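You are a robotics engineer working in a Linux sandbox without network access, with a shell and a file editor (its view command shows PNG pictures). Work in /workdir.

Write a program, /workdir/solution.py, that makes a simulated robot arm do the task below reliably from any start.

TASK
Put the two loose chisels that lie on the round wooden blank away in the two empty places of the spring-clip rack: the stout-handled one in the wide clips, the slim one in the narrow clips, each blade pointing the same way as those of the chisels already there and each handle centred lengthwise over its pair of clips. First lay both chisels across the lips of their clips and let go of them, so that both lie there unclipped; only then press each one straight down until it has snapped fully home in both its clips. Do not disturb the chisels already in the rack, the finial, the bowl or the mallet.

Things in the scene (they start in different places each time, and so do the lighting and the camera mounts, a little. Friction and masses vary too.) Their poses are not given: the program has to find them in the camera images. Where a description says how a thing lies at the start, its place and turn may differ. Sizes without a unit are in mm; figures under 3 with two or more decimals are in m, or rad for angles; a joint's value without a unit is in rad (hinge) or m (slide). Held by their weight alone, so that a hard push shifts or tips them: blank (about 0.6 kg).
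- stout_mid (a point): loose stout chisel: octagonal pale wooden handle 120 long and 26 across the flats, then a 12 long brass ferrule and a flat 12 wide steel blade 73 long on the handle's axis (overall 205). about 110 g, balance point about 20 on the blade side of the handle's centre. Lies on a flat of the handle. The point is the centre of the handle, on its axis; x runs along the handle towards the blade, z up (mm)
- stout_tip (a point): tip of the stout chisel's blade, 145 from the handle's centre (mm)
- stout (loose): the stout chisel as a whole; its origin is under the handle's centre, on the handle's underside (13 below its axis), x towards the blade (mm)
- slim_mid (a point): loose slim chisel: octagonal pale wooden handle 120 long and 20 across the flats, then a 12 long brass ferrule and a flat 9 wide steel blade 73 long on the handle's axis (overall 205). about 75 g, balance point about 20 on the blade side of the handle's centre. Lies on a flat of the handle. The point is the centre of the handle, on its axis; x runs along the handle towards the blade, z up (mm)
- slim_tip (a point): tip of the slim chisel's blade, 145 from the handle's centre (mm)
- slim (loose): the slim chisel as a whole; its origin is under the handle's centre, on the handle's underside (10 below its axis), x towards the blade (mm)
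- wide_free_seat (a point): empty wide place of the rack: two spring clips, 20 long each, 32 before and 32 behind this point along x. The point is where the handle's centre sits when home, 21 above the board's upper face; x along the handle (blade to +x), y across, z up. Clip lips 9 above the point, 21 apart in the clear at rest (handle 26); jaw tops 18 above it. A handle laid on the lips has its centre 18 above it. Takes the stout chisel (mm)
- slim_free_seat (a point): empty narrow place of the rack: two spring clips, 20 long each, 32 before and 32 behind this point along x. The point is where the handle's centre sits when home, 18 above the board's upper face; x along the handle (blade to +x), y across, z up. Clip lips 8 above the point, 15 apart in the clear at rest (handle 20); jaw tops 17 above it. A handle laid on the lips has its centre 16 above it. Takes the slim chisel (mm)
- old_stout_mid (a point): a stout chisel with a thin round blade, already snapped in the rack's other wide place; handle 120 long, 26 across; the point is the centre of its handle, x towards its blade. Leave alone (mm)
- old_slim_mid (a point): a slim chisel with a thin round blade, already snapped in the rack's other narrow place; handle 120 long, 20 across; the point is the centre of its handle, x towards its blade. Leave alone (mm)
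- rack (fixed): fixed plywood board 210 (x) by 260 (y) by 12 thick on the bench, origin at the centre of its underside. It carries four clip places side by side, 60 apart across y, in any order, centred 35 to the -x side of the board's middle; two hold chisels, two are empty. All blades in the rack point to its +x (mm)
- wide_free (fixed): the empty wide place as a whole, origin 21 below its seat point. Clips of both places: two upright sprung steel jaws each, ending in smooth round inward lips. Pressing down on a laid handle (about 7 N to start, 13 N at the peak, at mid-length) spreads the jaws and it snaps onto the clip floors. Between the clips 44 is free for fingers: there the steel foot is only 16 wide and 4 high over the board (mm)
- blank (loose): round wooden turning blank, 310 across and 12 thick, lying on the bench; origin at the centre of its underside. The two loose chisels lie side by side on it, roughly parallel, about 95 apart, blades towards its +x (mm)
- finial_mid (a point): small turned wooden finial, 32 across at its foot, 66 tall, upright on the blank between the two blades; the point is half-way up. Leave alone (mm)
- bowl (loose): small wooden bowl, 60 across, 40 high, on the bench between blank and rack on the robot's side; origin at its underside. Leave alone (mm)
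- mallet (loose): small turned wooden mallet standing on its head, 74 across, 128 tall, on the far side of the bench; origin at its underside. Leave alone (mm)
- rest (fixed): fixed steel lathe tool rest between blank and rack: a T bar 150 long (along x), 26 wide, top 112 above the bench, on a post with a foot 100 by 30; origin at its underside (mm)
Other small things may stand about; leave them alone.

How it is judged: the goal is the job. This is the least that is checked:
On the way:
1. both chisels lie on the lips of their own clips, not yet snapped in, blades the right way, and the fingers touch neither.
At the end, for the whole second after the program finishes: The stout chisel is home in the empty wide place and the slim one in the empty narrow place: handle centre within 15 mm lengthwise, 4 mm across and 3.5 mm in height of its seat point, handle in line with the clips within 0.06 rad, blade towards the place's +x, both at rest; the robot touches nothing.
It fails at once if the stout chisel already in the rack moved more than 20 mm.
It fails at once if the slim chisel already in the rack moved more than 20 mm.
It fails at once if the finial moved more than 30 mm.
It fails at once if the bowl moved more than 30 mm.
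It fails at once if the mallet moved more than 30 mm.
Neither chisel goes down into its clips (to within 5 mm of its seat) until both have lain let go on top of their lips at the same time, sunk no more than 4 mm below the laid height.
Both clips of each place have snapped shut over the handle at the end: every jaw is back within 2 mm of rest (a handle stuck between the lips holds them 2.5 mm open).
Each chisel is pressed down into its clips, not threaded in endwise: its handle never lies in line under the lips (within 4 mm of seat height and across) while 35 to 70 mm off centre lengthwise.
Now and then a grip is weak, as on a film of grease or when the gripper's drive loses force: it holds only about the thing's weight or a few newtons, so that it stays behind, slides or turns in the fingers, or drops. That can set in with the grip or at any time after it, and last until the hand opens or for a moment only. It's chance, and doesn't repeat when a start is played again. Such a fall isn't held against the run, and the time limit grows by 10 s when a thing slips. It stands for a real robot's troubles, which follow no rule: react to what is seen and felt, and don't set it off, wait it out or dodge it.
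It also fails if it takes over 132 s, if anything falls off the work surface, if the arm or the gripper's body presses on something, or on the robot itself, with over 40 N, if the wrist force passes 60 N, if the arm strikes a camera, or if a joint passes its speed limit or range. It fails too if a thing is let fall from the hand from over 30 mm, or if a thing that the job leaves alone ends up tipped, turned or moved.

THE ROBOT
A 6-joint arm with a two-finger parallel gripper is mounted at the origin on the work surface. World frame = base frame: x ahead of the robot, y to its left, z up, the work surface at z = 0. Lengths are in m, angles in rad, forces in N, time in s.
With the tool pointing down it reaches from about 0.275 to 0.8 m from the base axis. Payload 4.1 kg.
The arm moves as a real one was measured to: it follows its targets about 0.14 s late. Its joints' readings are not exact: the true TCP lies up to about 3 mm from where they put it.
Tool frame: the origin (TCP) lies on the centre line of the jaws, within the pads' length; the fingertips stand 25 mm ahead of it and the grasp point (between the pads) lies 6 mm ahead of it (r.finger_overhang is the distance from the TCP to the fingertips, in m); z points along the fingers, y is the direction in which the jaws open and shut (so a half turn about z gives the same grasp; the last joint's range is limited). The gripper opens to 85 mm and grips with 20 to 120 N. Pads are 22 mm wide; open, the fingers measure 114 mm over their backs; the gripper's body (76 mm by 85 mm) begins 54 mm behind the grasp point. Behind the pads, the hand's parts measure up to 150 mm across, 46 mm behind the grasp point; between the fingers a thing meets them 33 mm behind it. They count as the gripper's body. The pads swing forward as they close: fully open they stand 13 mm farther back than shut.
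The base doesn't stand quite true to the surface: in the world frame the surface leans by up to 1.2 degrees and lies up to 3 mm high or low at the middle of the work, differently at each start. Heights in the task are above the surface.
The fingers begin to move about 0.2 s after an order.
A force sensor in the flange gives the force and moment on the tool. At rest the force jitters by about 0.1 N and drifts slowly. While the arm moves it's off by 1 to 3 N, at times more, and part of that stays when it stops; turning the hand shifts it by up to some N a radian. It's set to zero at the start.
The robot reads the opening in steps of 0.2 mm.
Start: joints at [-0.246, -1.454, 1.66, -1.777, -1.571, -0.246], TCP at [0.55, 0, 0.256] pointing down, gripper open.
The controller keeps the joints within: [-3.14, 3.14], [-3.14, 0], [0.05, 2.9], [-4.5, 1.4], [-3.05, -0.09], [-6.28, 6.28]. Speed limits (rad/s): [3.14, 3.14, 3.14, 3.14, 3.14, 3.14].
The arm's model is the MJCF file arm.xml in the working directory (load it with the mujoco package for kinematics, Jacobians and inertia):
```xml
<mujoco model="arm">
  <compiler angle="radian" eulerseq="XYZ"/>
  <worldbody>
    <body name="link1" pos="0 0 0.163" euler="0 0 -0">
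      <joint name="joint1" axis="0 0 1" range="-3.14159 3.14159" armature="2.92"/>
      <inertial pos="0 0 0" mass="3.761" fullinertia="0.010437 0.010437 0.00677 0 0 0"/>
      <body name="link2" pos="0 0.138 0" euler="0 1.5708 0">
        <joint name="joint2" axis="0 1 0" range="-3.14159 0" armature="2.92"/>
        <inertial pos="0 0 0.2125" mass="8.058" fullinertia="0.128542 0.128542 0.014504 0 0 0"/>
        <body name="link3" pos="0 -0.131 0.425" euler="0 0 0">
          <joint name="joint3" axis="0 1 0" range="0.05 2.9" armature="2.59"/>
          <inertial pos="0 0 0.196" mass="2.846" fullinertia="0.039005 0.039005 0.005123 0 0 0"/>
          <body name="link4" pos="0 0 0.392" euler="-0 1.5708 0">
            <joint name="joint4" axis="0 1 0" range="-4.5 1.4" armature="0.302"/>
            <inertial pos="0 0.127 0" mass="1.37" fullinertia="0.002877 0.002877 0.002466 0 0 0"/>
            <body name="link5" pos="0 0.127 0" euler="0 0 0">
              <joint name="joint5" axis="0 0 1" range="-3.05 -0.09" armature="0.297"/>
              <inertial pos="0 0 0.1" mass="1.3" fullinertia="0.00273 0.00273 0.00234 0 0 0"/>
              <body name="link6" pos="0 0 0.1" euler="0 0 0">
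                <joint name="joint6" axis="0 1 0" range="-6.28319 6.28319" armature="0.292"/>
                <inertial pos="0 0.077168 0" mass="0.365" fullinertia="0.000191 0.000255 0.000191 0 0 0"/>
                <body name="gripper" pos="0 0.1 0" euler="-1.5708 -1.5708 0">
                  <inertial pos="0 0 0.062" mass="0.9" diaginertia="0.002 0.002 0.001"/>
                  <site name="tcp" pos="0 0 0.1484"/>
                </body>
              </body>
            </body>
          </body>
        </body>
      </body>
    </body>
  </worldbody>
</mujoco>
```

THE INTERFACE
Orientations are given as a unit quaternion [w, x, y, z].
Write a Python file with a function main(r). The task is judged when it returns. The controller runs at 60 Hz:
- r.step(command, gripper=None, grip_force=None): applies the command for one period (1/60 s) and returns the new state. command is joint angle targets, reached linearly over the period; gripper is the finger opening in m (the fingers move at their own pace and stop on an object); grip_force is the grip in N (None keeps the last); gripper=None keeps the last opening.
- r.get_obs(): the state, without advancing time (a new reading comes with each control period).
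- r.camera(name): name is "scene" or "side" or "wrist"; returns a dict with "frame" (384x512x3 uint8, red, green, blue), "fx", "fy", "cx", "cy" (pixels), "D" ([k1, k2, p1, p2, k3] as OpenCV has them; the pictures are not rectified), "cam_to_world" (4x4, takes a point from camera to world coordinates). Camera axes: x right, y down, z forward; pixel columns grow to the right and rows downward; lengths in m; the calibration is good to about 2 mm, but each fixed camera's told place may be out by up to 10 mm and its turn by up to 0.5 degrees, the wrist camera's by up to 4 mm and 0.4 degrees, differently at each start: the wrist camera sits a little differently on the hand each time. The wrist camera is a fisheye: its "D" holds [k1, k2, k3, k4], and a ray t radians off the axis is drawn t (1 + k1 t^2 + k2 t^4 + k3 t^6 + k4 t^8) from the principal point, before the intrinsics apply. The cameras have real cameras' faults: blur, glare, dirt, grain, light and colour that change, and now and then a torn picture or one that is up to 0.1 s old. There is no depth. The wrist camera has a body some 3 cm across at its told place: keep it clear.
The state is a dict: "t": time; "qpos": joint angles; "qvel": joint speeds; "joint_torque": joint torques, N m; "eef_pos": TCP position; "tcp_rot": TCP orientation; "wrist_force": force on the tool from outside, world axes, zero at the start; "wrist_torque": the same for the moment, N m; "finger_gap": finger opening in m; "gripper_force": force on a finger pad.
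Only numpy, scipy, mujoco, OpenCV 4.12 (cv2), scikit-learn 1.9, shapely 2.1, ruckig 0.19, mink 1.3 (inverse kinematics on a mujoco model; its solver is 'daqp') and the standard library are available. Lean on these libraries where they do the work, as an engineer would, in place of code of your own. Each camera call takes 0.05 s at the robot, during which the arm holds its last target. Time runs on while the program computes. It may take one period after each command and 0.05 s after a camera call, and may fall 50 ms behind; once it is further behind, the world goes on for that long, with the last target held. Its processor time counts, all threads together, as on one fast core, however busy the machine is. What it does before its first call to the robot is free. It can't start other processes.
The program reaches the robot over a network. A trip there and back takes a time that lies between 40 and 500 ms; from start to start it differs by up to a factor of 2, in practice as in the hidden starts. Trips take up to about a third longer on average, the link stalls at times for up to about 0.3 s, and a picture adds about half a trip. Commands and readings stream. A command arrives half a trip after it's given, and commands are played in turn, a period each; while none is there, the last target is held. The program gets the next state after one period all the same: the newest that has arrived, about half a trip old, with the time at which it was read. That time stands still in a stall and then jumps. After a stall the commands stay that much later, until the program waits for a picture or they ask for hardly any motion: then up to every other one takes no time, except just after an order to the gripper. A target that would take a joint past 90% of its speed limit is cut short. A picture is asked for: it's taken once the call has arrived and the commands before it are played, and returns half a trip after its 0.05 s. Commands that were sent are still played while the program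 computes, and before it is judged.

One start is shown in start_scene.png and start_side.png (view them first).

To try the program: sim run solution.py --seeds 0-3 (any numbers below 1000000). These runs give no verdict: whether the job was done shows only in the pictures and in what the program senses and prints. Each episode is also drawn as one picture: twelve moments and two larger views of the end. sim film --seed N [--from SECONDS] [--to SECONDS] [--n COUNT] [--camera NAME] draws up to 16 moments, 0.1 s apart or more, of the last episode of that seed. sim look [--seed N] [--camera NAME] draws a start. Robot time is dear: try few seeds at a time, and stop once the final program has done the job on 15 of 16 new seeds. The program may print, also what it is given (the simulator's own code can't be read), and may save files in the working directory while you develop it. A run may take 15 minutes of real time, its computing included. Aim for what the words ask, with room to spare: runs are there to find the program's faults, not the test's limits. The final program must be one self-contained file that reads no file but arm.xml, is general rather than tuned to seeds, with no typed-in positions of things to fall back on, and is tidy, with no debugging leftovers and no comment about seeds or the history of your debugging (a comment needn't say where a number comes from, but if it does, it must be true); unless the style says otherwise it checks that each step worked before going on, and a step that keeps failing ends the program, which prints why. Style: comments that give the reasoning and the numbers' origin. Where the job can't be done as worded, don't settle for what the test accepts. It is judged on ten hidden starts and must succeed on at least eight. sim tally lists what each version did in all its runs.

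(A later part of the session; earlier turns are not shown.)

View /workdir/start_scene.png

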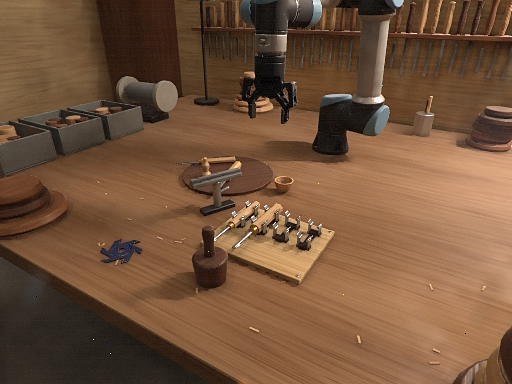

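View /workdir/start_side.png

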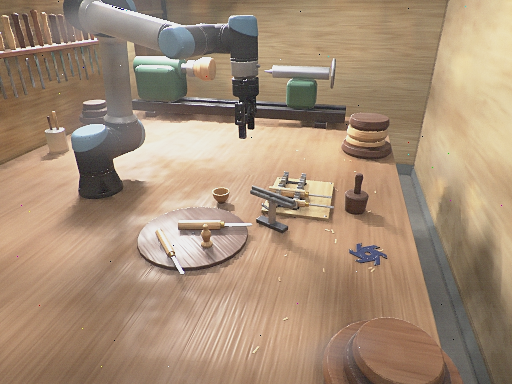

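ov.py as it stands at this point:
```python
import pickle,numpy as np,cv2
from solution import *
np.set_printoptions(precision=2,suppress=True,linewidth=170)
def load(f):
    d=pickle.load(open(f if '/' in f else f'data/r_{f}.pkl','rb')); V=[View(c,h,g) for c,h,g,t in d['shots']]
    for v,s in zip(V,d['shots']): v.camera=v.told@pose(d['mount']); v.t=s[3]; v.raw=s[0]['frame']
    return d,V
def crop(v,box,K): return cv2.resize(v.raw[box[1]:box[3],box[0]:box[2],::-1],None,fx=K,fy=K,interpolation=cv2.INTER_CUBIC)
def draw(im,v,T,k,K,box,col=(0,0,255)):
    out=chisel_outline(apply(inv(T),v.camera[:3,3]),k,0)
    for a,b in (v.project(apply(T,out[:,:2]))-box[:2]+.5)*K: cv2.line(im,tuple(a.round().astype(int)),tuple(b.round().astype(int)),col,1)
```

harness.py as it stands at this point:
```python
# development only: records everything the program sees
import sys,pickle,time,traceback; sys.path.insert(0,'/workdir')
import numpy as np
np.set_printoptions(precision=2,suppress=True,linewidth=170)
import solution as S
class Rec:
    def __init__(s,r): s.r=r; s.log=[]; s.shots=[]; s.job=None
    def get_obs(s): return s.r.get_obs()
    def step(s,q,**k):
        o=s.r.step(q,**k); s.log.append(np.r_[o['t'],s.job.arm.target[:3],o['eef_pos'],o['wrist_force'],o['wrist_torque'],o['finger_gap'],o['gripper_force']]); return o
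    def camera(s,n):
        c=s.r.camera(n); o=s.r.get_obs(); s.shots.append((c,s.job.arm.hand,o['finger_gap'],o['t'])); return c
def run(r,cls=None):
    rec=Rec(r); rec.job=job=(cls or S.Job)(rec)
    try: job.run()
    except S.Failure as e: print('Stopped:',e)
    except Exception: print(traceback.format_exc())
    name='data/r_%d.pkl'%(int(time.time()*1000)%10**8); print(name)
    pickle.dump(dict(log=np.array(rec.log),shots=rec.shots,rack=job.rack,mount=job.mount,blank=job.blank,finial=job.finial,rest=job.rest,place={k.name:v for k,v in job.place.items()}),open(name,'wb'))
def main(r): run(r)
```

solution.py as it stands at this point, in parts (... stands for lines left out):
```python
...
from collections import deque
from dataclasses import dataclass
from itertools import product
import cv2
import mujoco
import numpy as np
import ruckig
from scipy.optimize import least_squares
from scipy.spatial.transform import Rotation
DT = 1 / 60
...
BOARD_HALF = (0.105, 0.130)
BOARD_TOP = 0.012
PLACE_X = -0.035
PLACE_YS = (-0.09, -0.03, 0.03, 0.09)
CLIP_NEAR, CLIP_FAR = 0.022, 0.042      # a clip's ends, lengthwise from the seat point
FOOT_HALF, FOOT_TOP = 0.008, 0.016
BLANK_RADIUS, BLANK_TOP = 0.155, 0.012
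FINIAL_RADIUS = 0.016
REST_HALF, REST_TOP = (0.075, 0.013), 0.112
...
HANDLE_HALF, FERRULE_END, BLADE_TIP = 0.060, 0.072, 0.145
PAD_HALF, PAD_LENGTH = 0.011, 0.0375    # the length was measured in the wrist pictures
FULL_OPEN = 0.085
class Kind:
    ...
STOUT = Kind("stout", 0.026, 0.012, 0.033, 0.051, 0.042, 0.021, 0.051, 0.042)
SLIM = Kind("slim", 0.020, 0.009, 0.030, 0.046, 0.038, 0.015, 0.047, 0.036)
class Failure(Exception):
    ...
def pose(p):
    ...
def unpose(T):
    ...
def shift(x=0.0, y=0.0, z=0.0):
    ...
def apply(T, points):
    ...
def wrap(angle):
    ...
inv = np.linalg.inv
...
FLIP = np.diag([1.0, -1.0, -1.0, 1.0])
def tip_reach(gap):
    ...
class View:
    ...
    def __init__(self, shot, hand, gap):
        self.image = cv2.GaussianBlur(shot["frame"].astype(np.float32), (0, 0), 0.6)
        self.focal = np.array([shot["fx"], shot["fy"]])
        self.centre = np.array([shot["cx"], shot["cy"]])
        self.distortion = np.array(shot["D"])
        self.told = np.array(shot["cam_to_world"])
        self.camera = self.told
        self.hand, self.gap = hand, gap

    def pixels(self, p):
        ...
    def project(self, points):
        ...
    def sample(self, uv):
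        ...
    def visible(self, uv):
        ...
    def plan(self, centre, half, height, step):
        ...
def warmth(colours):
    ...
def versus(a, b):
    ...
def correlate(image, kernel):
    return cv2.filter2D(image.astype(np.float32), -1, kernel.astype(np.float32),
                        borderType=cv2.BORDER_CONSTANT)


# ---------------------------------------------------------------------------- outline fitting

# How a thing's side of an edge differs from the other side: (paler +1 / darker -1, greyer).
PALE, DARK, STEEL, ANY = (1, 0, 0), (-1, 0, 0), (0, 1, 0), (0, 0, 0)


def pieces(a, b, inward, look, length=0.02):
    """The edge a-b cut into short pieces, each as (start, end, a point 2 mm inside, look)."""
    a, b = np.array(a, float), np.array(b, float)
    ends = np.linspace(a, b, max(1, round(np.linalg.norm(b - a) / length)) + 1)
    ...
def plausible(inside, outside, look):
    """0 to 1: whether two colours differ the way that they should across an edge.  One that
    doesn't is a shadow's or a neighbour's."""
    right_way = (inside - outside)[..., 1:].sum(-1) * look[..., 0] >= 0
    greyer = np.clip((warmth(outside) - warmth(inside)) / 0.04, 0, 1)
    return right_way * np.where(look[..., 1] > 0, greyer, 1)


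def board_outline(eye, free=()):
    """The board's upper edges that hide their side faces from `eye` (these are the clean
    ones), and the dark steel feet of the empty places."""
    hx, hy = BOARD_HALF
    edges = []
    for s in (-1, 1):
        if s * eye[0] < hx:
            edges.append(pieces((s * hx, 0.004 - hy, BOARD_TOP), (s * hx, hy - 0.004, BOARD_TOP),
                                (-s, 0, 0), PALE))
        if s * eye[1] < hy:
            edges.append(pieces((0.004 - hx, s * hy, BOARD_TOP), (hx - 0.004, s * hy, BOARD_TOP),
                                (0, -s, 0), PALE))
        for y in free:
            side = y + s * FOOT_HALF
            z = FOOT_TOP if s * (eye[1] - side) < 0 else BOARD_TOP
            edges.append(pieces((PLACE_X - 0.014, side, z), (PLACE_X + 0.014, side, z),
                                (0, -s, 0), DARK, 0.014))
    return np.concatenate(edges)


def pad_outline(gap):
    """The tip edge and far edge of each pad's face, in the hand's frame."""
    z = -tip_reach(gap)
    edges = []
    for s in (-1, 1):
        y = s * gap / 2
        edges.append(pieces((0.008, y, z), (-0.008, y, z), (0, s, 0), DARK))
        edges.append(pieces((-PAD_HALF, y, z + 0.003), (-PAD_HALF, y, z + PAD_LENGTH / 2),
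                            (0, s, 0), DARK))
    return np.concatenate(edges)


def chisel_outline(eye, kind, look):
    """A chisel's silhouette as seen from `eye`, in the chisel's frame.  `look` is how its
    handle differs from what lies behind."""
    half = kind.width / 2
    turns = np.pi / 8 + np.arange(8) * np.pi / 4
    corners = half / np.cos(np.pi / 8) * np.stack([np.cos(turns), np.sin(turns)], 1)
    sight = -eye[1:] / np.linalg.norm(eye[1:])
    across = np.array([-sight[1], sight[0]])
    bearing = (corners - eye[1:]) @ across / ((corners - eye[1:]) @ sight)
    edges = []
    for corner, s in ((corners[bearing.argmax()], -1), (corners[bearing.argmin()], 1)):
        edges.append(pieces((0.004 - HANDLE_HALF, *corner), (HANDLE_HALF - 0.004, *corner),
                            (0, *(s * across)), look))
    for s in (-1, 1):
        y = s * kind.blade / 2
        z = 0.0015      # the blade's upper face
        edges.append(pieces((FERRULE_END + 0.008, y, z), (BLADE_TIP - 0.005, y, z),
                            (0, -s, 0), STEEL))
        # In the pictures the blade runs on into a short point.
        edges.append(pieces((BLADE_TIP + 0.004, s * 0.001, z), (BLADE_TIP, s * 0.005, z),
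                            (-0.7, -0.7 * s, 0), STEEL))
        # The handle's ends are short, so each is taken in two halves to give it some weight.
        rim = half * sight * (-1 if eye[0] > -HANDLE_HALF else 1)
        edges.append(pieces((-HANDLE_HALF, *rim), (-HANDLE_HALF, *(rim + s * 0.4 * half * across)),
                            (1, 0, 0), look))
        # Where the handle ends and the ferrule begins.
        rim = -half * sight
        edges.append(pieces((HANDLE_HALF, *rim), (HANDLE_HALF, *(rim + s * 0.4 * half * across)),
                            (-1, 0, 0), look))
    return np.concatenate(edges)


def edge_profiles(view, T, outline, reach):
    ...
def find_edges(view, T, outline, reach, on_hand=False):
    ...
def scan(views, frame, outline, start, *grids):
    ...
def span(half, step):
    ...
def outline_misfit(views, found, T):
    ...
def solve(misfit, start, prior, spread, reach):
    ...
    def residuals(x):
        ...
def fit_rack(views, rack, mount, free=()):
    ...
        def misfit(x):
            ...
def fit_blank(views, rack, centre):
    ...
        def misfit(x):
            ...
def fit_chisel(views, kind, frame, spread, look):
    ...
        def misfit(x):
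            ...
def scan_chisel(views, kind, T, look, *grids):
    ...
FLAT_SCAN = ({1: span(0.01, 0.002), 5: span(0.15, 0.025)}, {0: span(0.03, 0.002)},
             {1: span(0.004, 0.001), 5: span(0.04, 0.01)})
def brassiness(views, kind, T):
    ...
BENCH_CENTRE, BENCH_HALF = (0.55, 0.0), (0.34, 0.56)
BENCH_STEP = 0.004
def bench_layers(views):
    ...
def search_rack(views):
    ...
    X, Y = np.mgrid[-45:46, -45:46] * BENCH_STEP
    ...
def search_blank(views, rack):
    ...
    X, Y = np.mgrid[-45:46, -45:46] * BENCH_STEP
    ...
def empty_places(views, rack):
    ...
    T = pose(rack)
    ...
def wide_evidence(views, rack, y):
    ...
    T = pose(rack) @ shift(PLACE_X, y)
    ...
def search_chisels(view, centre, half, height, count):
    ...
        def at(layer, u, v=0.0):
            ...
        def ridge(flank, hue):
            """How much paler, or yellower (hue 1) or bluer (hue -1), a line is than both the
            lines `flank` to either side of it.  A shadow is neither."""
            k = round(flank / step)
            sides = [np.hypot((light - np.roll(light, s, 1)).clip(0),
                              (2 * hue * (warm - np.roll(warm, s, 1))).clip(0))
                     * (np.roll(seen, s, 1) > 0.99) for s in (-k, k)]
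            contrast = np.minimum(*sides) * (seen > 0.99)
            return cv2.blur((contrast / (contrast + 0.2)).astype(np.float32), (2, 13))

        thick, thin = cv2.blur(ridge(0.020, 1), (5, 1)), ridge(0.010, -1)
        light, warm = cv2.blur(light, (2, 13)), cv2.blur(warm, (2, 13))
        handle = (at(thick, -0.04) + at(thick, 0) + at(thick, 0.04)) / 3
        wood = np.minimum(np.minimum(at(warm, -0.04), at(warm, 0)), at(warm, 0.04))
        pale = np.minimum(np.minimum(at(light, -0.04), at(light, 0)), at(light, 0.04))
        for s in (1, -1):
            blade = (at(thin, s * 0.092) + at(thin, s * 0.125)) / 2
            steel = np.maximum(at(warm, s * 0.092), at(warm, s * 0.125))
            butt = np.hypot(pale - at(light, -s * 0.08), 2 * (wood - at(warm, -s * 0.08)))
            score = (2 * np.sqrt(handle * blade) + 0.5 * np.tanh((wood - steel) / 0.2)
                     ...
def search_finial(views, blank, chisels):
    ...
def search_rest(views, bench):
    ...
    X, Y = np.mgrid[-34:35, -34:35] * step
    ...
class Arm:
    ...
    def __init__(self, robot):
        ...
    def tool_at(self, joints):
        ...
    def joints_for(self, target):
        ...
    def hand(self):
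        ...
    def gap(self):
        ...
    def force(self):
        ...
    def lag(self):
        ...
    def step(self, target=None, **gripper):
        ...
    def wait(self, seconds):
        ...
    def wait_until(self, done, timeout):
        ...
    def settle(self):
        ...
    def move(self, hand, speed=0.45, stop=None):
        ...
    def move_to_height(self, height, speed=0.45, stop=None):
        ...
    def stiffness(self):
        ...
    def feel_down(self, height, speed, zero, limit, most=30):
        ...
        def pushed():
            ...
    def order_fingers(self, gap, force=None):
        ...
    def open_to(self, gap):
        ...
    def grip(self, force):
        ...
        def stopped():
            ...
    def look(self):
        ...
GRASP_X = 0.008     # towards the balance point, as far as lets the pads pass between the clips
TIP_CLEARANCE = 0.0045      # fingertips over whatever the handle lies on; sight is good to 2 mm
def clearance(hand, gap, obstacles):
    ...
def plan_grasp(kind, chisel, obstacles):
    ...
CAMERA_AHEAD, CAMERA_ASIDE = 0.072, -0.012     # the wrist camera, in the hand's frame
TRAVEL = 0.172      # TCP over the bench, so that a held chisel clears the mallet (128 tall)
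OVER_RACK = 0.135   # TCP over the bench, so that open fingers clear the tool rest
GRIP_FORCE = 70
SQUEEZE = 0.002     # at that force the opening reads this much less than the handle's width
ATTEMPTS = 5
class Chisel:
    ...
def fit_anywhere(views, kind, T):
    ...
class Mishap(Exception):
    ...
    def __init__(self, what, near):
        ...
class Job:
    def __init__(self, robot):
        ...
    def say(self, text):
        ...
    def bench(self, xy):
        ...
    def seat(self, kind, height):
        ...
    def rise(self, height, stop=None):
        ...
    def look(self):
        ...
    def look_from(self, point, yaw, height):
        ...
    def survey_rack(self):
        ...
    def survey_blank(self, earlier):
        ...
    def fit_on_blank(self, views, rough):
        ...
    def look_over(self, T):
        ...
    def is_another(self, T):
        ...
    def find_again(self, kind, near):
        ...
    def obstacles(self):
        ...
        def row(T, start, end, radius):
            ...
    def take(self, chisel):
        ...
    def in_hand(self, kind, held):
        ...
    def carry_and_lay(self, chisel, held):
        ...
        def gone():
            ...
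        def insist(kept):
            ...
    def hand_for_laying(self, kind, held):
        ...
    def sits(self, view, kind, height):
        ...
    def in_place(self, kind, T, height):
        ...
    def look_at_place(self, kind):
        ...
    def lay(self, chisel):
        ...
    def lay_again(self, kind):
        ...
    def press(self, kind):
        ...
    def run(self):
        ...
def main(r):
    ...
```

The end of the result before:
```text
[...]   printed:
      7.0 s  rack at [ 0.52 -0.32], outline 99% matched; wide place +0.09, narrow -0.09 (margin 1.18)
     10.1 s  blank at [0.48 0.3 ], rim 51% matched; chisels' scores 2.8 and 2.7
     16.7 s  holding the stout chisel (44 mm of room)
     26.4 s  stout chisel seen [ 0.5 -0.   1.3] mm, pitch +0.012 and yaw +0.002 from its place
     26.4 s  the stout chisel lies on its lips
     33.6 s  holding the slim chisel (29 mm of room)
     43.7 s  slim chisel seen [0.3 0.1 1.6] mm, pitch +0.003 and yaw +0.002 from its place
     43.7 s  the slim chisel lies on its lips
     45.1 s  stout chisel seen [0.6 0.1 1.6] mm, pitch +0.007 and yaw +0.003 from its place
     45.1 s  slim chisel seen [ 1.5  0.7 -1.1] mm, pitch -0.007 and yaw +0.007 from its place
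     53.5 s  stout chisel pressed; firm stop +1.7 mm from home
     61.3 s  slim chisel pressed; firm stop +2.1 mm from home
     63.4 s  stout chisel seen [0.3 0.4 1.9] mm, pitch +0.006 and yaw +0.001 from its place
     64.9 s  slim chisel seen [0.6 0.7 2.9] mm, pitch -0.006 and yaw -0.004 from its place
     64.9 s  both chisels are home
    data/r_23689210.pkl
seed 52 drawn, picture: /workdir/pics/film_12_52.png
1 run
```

```bash
cd /workdir; ls -t data | head -5; sim film --seed 0 --from 20 --to 25 --n 12 --camera wrist
```

View /workdir/pics/film_11_0.png

```text
r_23689210.pkl
r_23387035.pkl
r_23292673.pkl
r_22596326.pkl
r_22588772.pkl
picture: /workdir/pics/part_0_0.png
```

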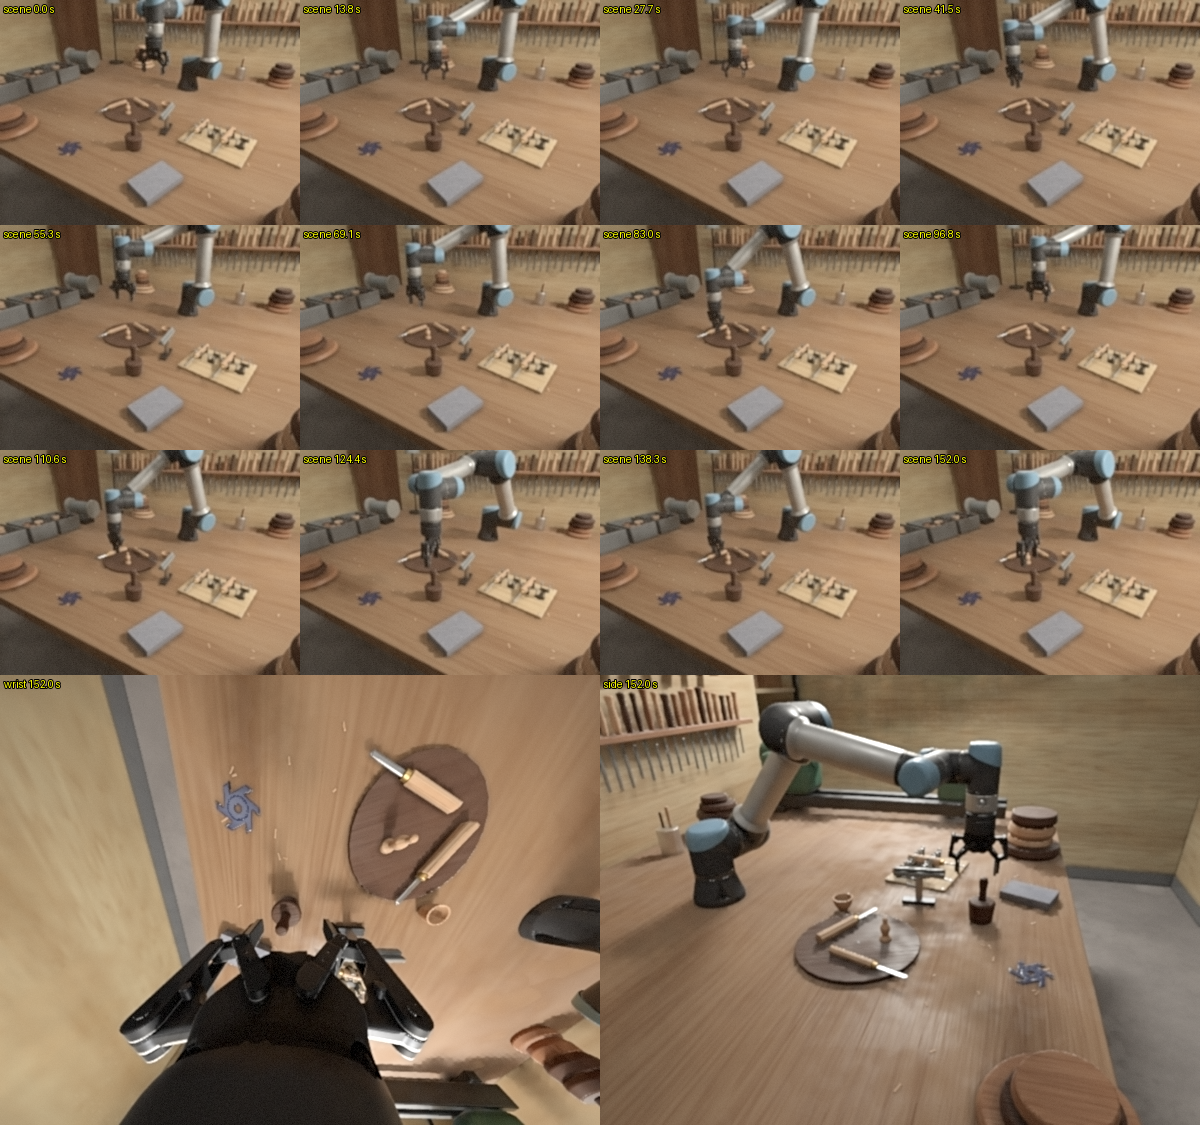

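```bash
cd /workdir; python - <<'E'
s=open('harness.py').read()
s=s.replace("o['gripper_force']]); return o","o['gripper_force']])\n        if o['t']>s.limit: raise S.Failure('harness time limit')\n        return o")
s=s.replace("def run(r,cls=None):\n    rec=Rec(r);","def run(r,cls=None,limit=129):\n    rec=Rec(r); rec.limit=limit;")
open('harness.py','w').write(s)
E
cat > dev_short.py <<'E'
import sys; sys.path.insert(0,'/workdir')
from harness import *
def main(r): run(r,None,55)
E
sim run dev_short.py --seeds 0
```

```text
seed 0: ran (56.7 s, 3.82 s of it while the program computed)
  peaks (forces smoothed over 0.04 s; joint_speed as a share of its limit): {'wrist_N': 6.72, 'joint_speed': 0.74}
  printed:
      8.0 s  rack at [0.59 0.33], outline 88% matched; wide place +0.09, narrow -0.03 (margin 0.84)
     13.9 s  blank at [ 0.51 -0.16], rim 76% matched; chisels' scores 2.3 and 2.1
     21.7 s  holding the slim chisel (86 mm of room)
     26.4 s  it has slid 27 mm and turned 0.01 rad
     37.6 s  slim chisel: it does not lie on its lips
     43.7 s  slim chisel sighted at [0.69 0.15 0.09], score 1.0
     50.1 s  slim chisel sighted at [0.8  0.02 0.07], score 1.1
    Stopped: harness time limit
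    data/r_23797446.pkl
seed 0 drawn, picture: /workdir/pics/film_13_0.png
1 run
```

```bash
cd /workdir; cat > sheet.py <<'E'
from ov import *; import sys
d,V=load(sys.argv[1]); idx=[int(i) for i in sys.argv[2:]] or range(len(V)); ims=[]
for i in idx:
    im=crop(V[i],[140,40,370,270],2.1); cv2.putText(im,f'{i} t={V[i].t:.1f}',(5,20),0,.7,(0,0,255),2); ims.append(im)
while len(ims)%4: ims.append(ims[0]*0)
cv2.imwrite('m.png',np.vstack([np.hstack(ims[i:i+4]) for i in range(0,len(ims),4)]))
E
python sheet.py 23797446 1 2 3 4 5 6 7 8 9 10 11 12
```

View /workdir/m.png

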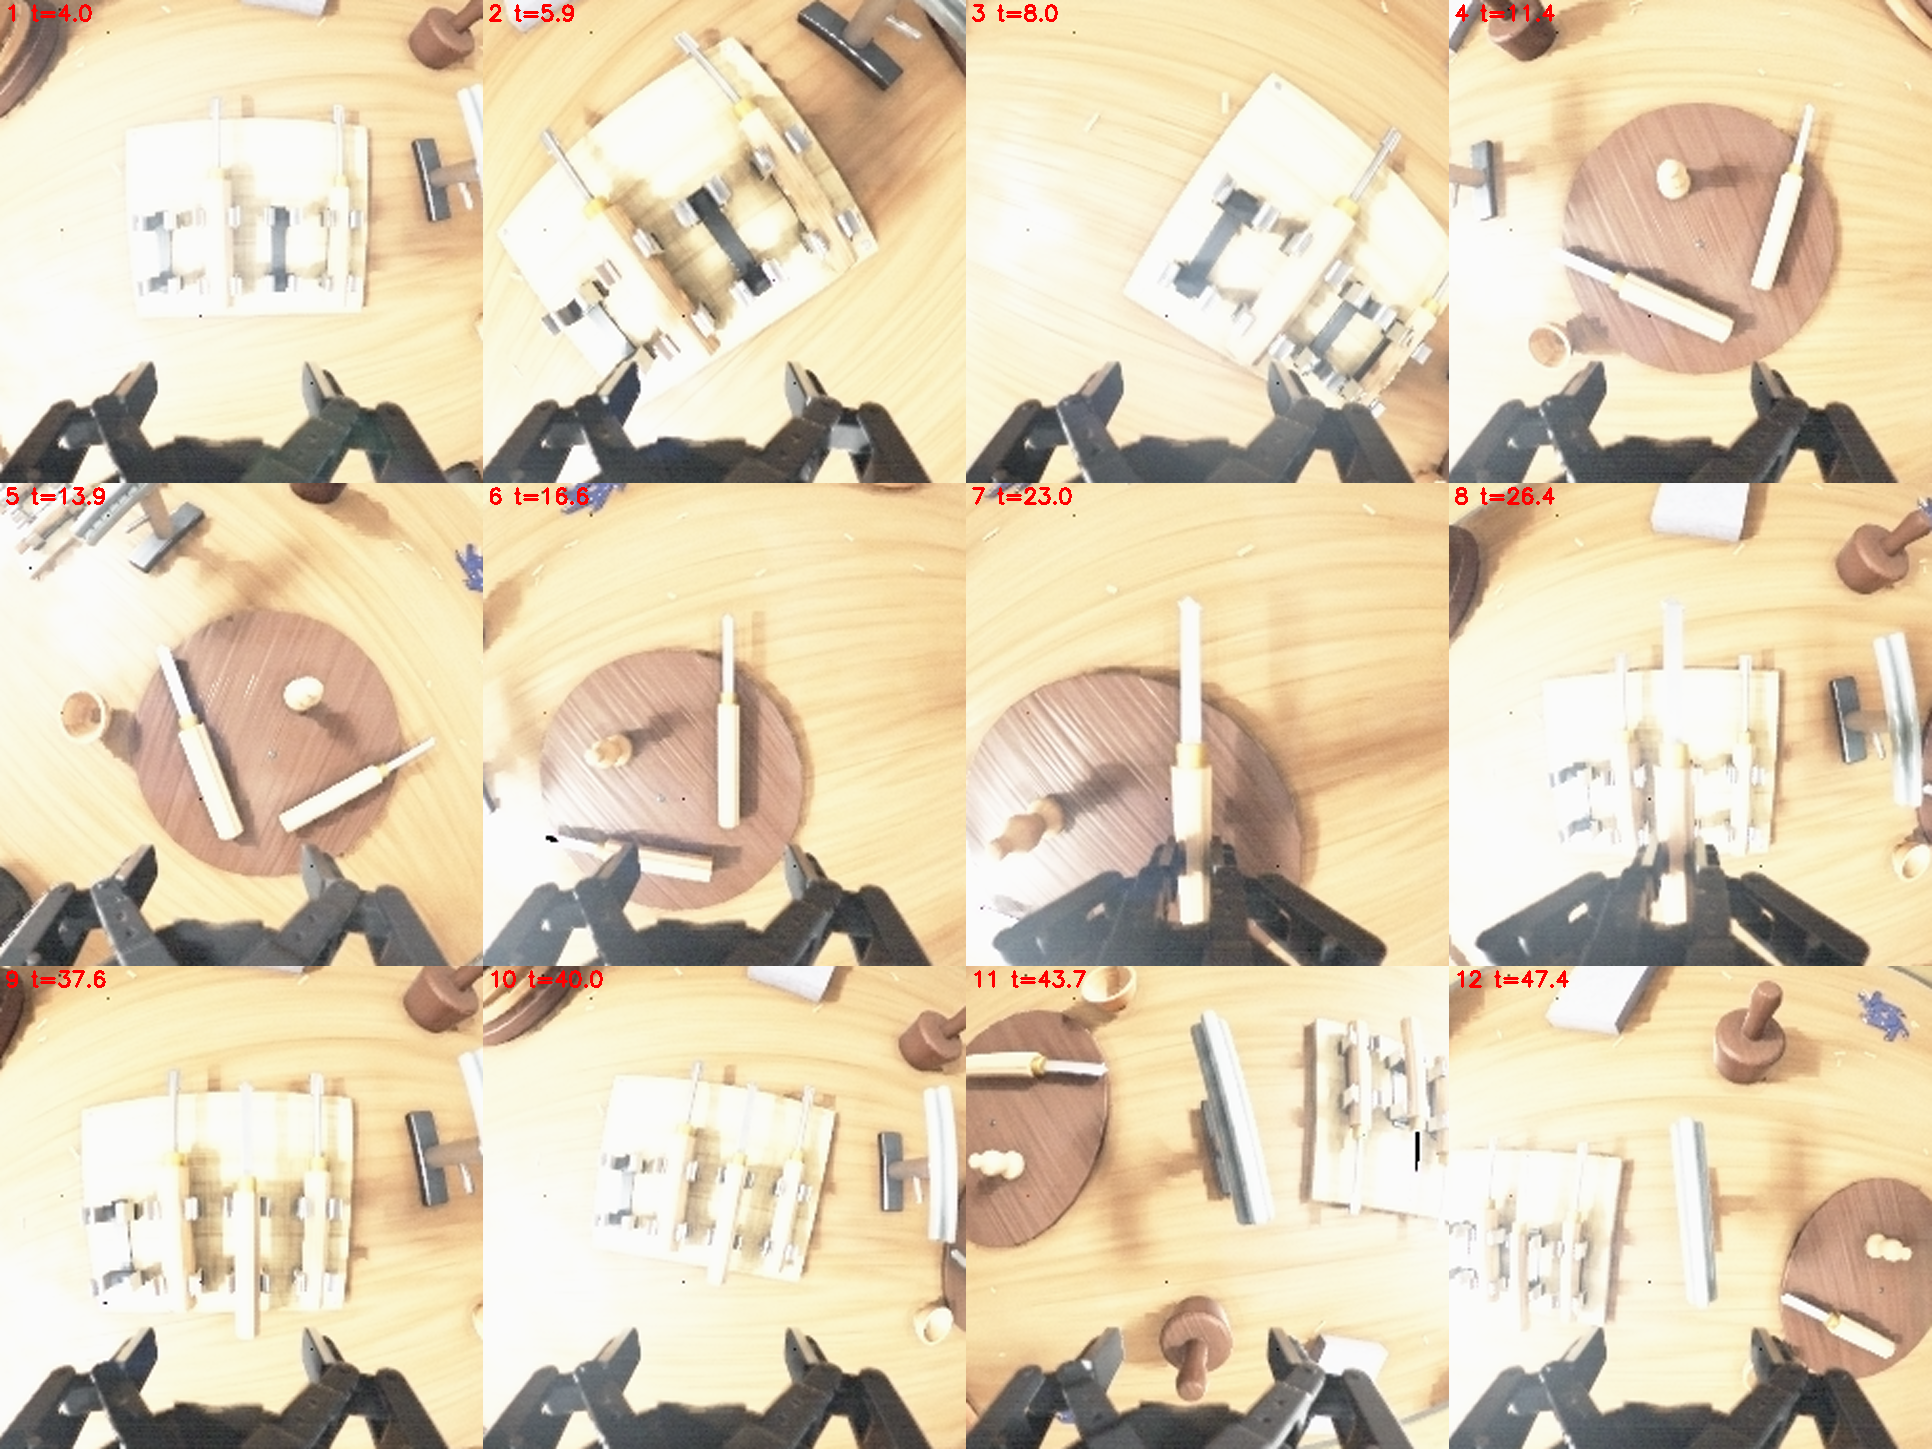

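```bash
cd /workdir; python - <<'E'
s=open('part1.py').read()
s=s.replace('''        self.image = cv2.GaussianBlur(shot["frame"].astype(np.float32), (0, 0), 0.6)
''','''        image = cv2.GaussianBlur(shot["frame"].astype(np.float32), (0, 0), 0.6) / 255
        # In an overexposed picture all the wood is nearly white: stretch that end of the scale.
        level = np.clip(np.median(image[60:200, 156:356, 1]), 0.1, 0.99)
        self.image = 255 * image ** np.float32(np.clip(np.log(0.6) / np.log(level), 1, 3))
''')
s=s.replace('''(paler +1 / darker -1, greyer).
PALE, DARK, STEEL, ANY = (1, 0, 0), (-1, 0, 0), (0, 1, 0), (0, 0, 0)''','''(paler, yellower, unused).
PALE, DARK, BRASS, STEEL, ANY = (1, 0, 0), (-1, 0, 0), (0, 1, 0), (0, -1, 0), (0, 0, 0)''')
s=s.replace('''    greyer = np.clip((warmth(outside) - warmth(inside)) / 0.04, 0, 1)
    return right_way * np.where(look[..., 1] > 0, greyer, 1)''','''    right_hue = np.clip((warmth(inside) - warmth(outside)) * look[..., 1] / 0.04, 0, 1)
    return right_way * np.where(look[..., 1] == 0, 1, right_hue)''')
a=s.index("        # Where the handle ends and the ferrule begins."); b=s.index("    return np.concatenate(edges)",a)
s=s[:a]+'''        # The ferrule's ends show even where the handle is lost against the board.  Each is seen
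        # where the thicker of the two parts that meet there hides, or joins, the thinner.
        ferrule = 0.37 * kind.width     # radius, measured in the pictures
        for x, thick, thin, inward in ((HANDLE_HALF, half, ferrule, 1), (FERRULE_END, ferrule, z, -1)):
            rim = -sight * (thick if eye[0] < x else thin)
            edges.append(pieces((x, *rim), (x, *(rim + s * 0.004 * across)), (inward, 0, 0), BRASS))
'''+s[b:]
s=s.replace("2 * np.sqrt(handle * blade)","2 * np.sqrt(abs(handle * blade))")
open('part1.py','w').write(s)
E
cat part1.py part2.py part3.py > solution.py
cat > t9.py <<'E'
from ov import *
import glob
def parts(views,k,T,look):
    T,c=scan_chisel(views,k,T,look,{0:[0]}); p,s=fit_chisel(views,k,T,(0.005,0.001,0.001,0.001,0.03,0.01),look); return np.array([c,s,brassiness(views,k,T)])
for f in sorted(glob.glob('data/r_*')):
    d,V=load(f); print(f)
    for i,v in enumerate(V):
        if .015<v.gap<.03:
            k=STOUT if v.gap>.0215 else SLIM
            T0=v.hand@shift(-GRASP_X,0,k.width/2-TIP_CLEARANCE-tip_reach(k.width))
            T,c=scan_chisel([v],k,T0@shift(GRASP_X),ANY,{0:span(0.03,0.003)-GRASP_X,4:np.arange(-0.6,1.1,0.04)},{0:span(0.003,0.001),2:span(0.006,0.003),4:span(0.04,0.01)})
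            print('  hand',i,k.name,parts([v],k,T0,ANY),'free',(unpose(inv(T0)@T)*1000)[[0,2,4]],parts([v],k,T,ANY))
    j=Job.__new__(Job); j.blank=d['blank']; v=V[4]
    for r in search_chisels(v,j.blank[:2,3],.26,j.blank[2,3]+.024,4):
        c=j.fit_on_blank([v],pose(r)); print('  blank',c.kind.name,unpose(c.pose)[[0,1,5]],parts([v],c.kind,c.pose,PALE))
E
python t9.py
```

```text
data/r_22588772.pkl
  hand 6 slim [0.39 0.93 1.  ] free [ -1.  -0. -10.] [0.4  0.93 1.  ]
  hand 7 slim [0.28 0.86 0.66] free [ -2.64   2.98 130.  ] [0.31 0.57 0.68]
  hand 10 stout [0.38 0.93 1.  ] free [  0.  -0. -10.] [0.38 0.93 1.  ]
  hand 11 stout [0.35 0.93 1.  ] free [-1.76  5.96 10.  ] [0.38 1.   1.  ]
  blank slim [ 0.44 -0.25 -0.95] [0.81 0.96 1.  ]
  blank stout [ 0.53 -0.16  1.12] [0.8  1.   0.99]
  blank slim [ 0.57 -0.42  2.22] [0.33 0.35 0.9 ]
  blank stout [ 0.53 -0.16 -2.02] [0.52 0.62 0.  ]
data/r_22596326.pkl
  hand 6 stout [0.42 0.93 1.  ] free [  1.  -6. -30.] [0.43 0.93 1.  ]
  hand 7 stout [0.39 0.79 1.  ] free [  1.  -6. -30.] [0.41 0.71 1.  ]
  hand 10 slim [0.4 1.  1. ] free [  1.  -6. -40.] [0.43 1.   1.  ]
  hand 11 slim [0.38 0.64 1.  ] free [  1.24  -5.96 -60.  ] [0.4  0.64 1.  ]
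  blank slim [ 0.47  0.31 -2.99] [0.81 0.92 1.  ]
  blank stout [ 0.48  0.18 -0.67] [0.79 0.92 1.  ]
  blank slim [ 0.53  0.06 -0.01] [0.35 0.54 0.93]
  blank stout [ 0.55  0.12 -0.76] [0.44 0.46 0.05]
data/r_23292673.pkl
  hand 6 stout [0.19 0.29 0.55] free [   0.    0. -360.] [0.47 0.75 1.  ]
  hand 7 stout [0.17 0.36 0.4 ] free [  -0.81   -3.51 -390.  ] [0.43 0.69 1.  ]
  hand 10 slim [0.44 0.93 1.  ] free [  1.  -6. -20.] [0.46 0.93 1.  ]
  hand 11 slim [0.39 0.86 1.  ] free [  1.  -6. -30.] [0.41 0.86 1.  ]
  blank slim [ 0.47 -0.22 -0.06] [0.83 0.96 0.94]
  blank stout [ 0.57 -0.34 -3.05] [0.83 1.   1.  ]
  blank stout [ 0.65 -0.33  3.14] [0.39 0.5  0.66]
  blank slim [ 0.56 -0.22  3.08] [0.45 0.54 0.  ]
data/r_23387035.pkl
  hand 6 stout [0.45 1.   1.  ] free [ 0.  6. 40.] [0.45 1.   1.  ]
  hand 7 stout [0.35 0.71 1.  ] free [ -1.12   2.96 -10.  ] [0.38 0.79 1.  ]
  hand 10 slim [0.42 0.93 1.  ] free [ 1.88 -2.96 10.  ] [0.44 0.79 1.  ]
  hand 11 slim [0.33 0.86 1.  ] free [  2.06  -2.85 290.  ] [0.34 0.43 1.  ]
  blank stout [ 0.53 -0.23  2.21] [0.84 0.96 1.  ]
  blank slim [ 0.36 -0.31 -0.83] [0.74 0.96 1.  ]
  blank stout [ 0.42 -0.05 -1.16] [0.26 0.19 0.76]
  blank slim [ 0.5  -0.47  2.33] [0.34 0.46 0.92]
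data/r_23689210.pkl
  hand 6 stout [0.42 1.   1.  ] free [-2.  6. 40.] [0.43 1.   1.  ]
  hand 7 stout [0.36 0.93 1.  ] free [-2.  3. 20.] [0.39 0.93 1.  ]
  hand 10 slim [0.45 0.93 1.  ] free [ 0.76 -6.04  0.  ] [0.49 0.93 1.  ]
  hand 11 slim [0.37 0.93 1.  ] free [-2.   -0.04  0.  ] [0.4  0.93 1.  ]
  blank slim [0.56 0.34 2.31] [0.83 0.88 1.  ]
  blank stout [ 0.42  0.37 -1.23] [0.84 1.   1.  ]
  blank slim [0.49 0.16 1.91] [0.38 0.5  0.79]
  blank slim [ 0.41  0.5  -0.8 ] [0.34 0.5  0.64]
data/r_23797446.pkl
  hand 7 slim [0.44 0.93 1.  ] free [ -0.  -6. -40.] [0.44 0.93 1.  ]
  hand 8 slim [0.3  0.71 0.6 ] free [ 24.71   2.91 280.  ] [0.34 0.44 0.  ]
  blank stout [ 0.44 -0.14  1.11] [0.79 0.88 1.  ]
  blank slim [ 0.6  -0.27  2.79] [0.51 0.38 0.  ]
  blank slim [ 0.52 -0.24 -0.27] [0.86 0.96 1.  ]
  blank slim [ 0.65 -0.28  2.76] [0.39 0.42 1.  ]
```

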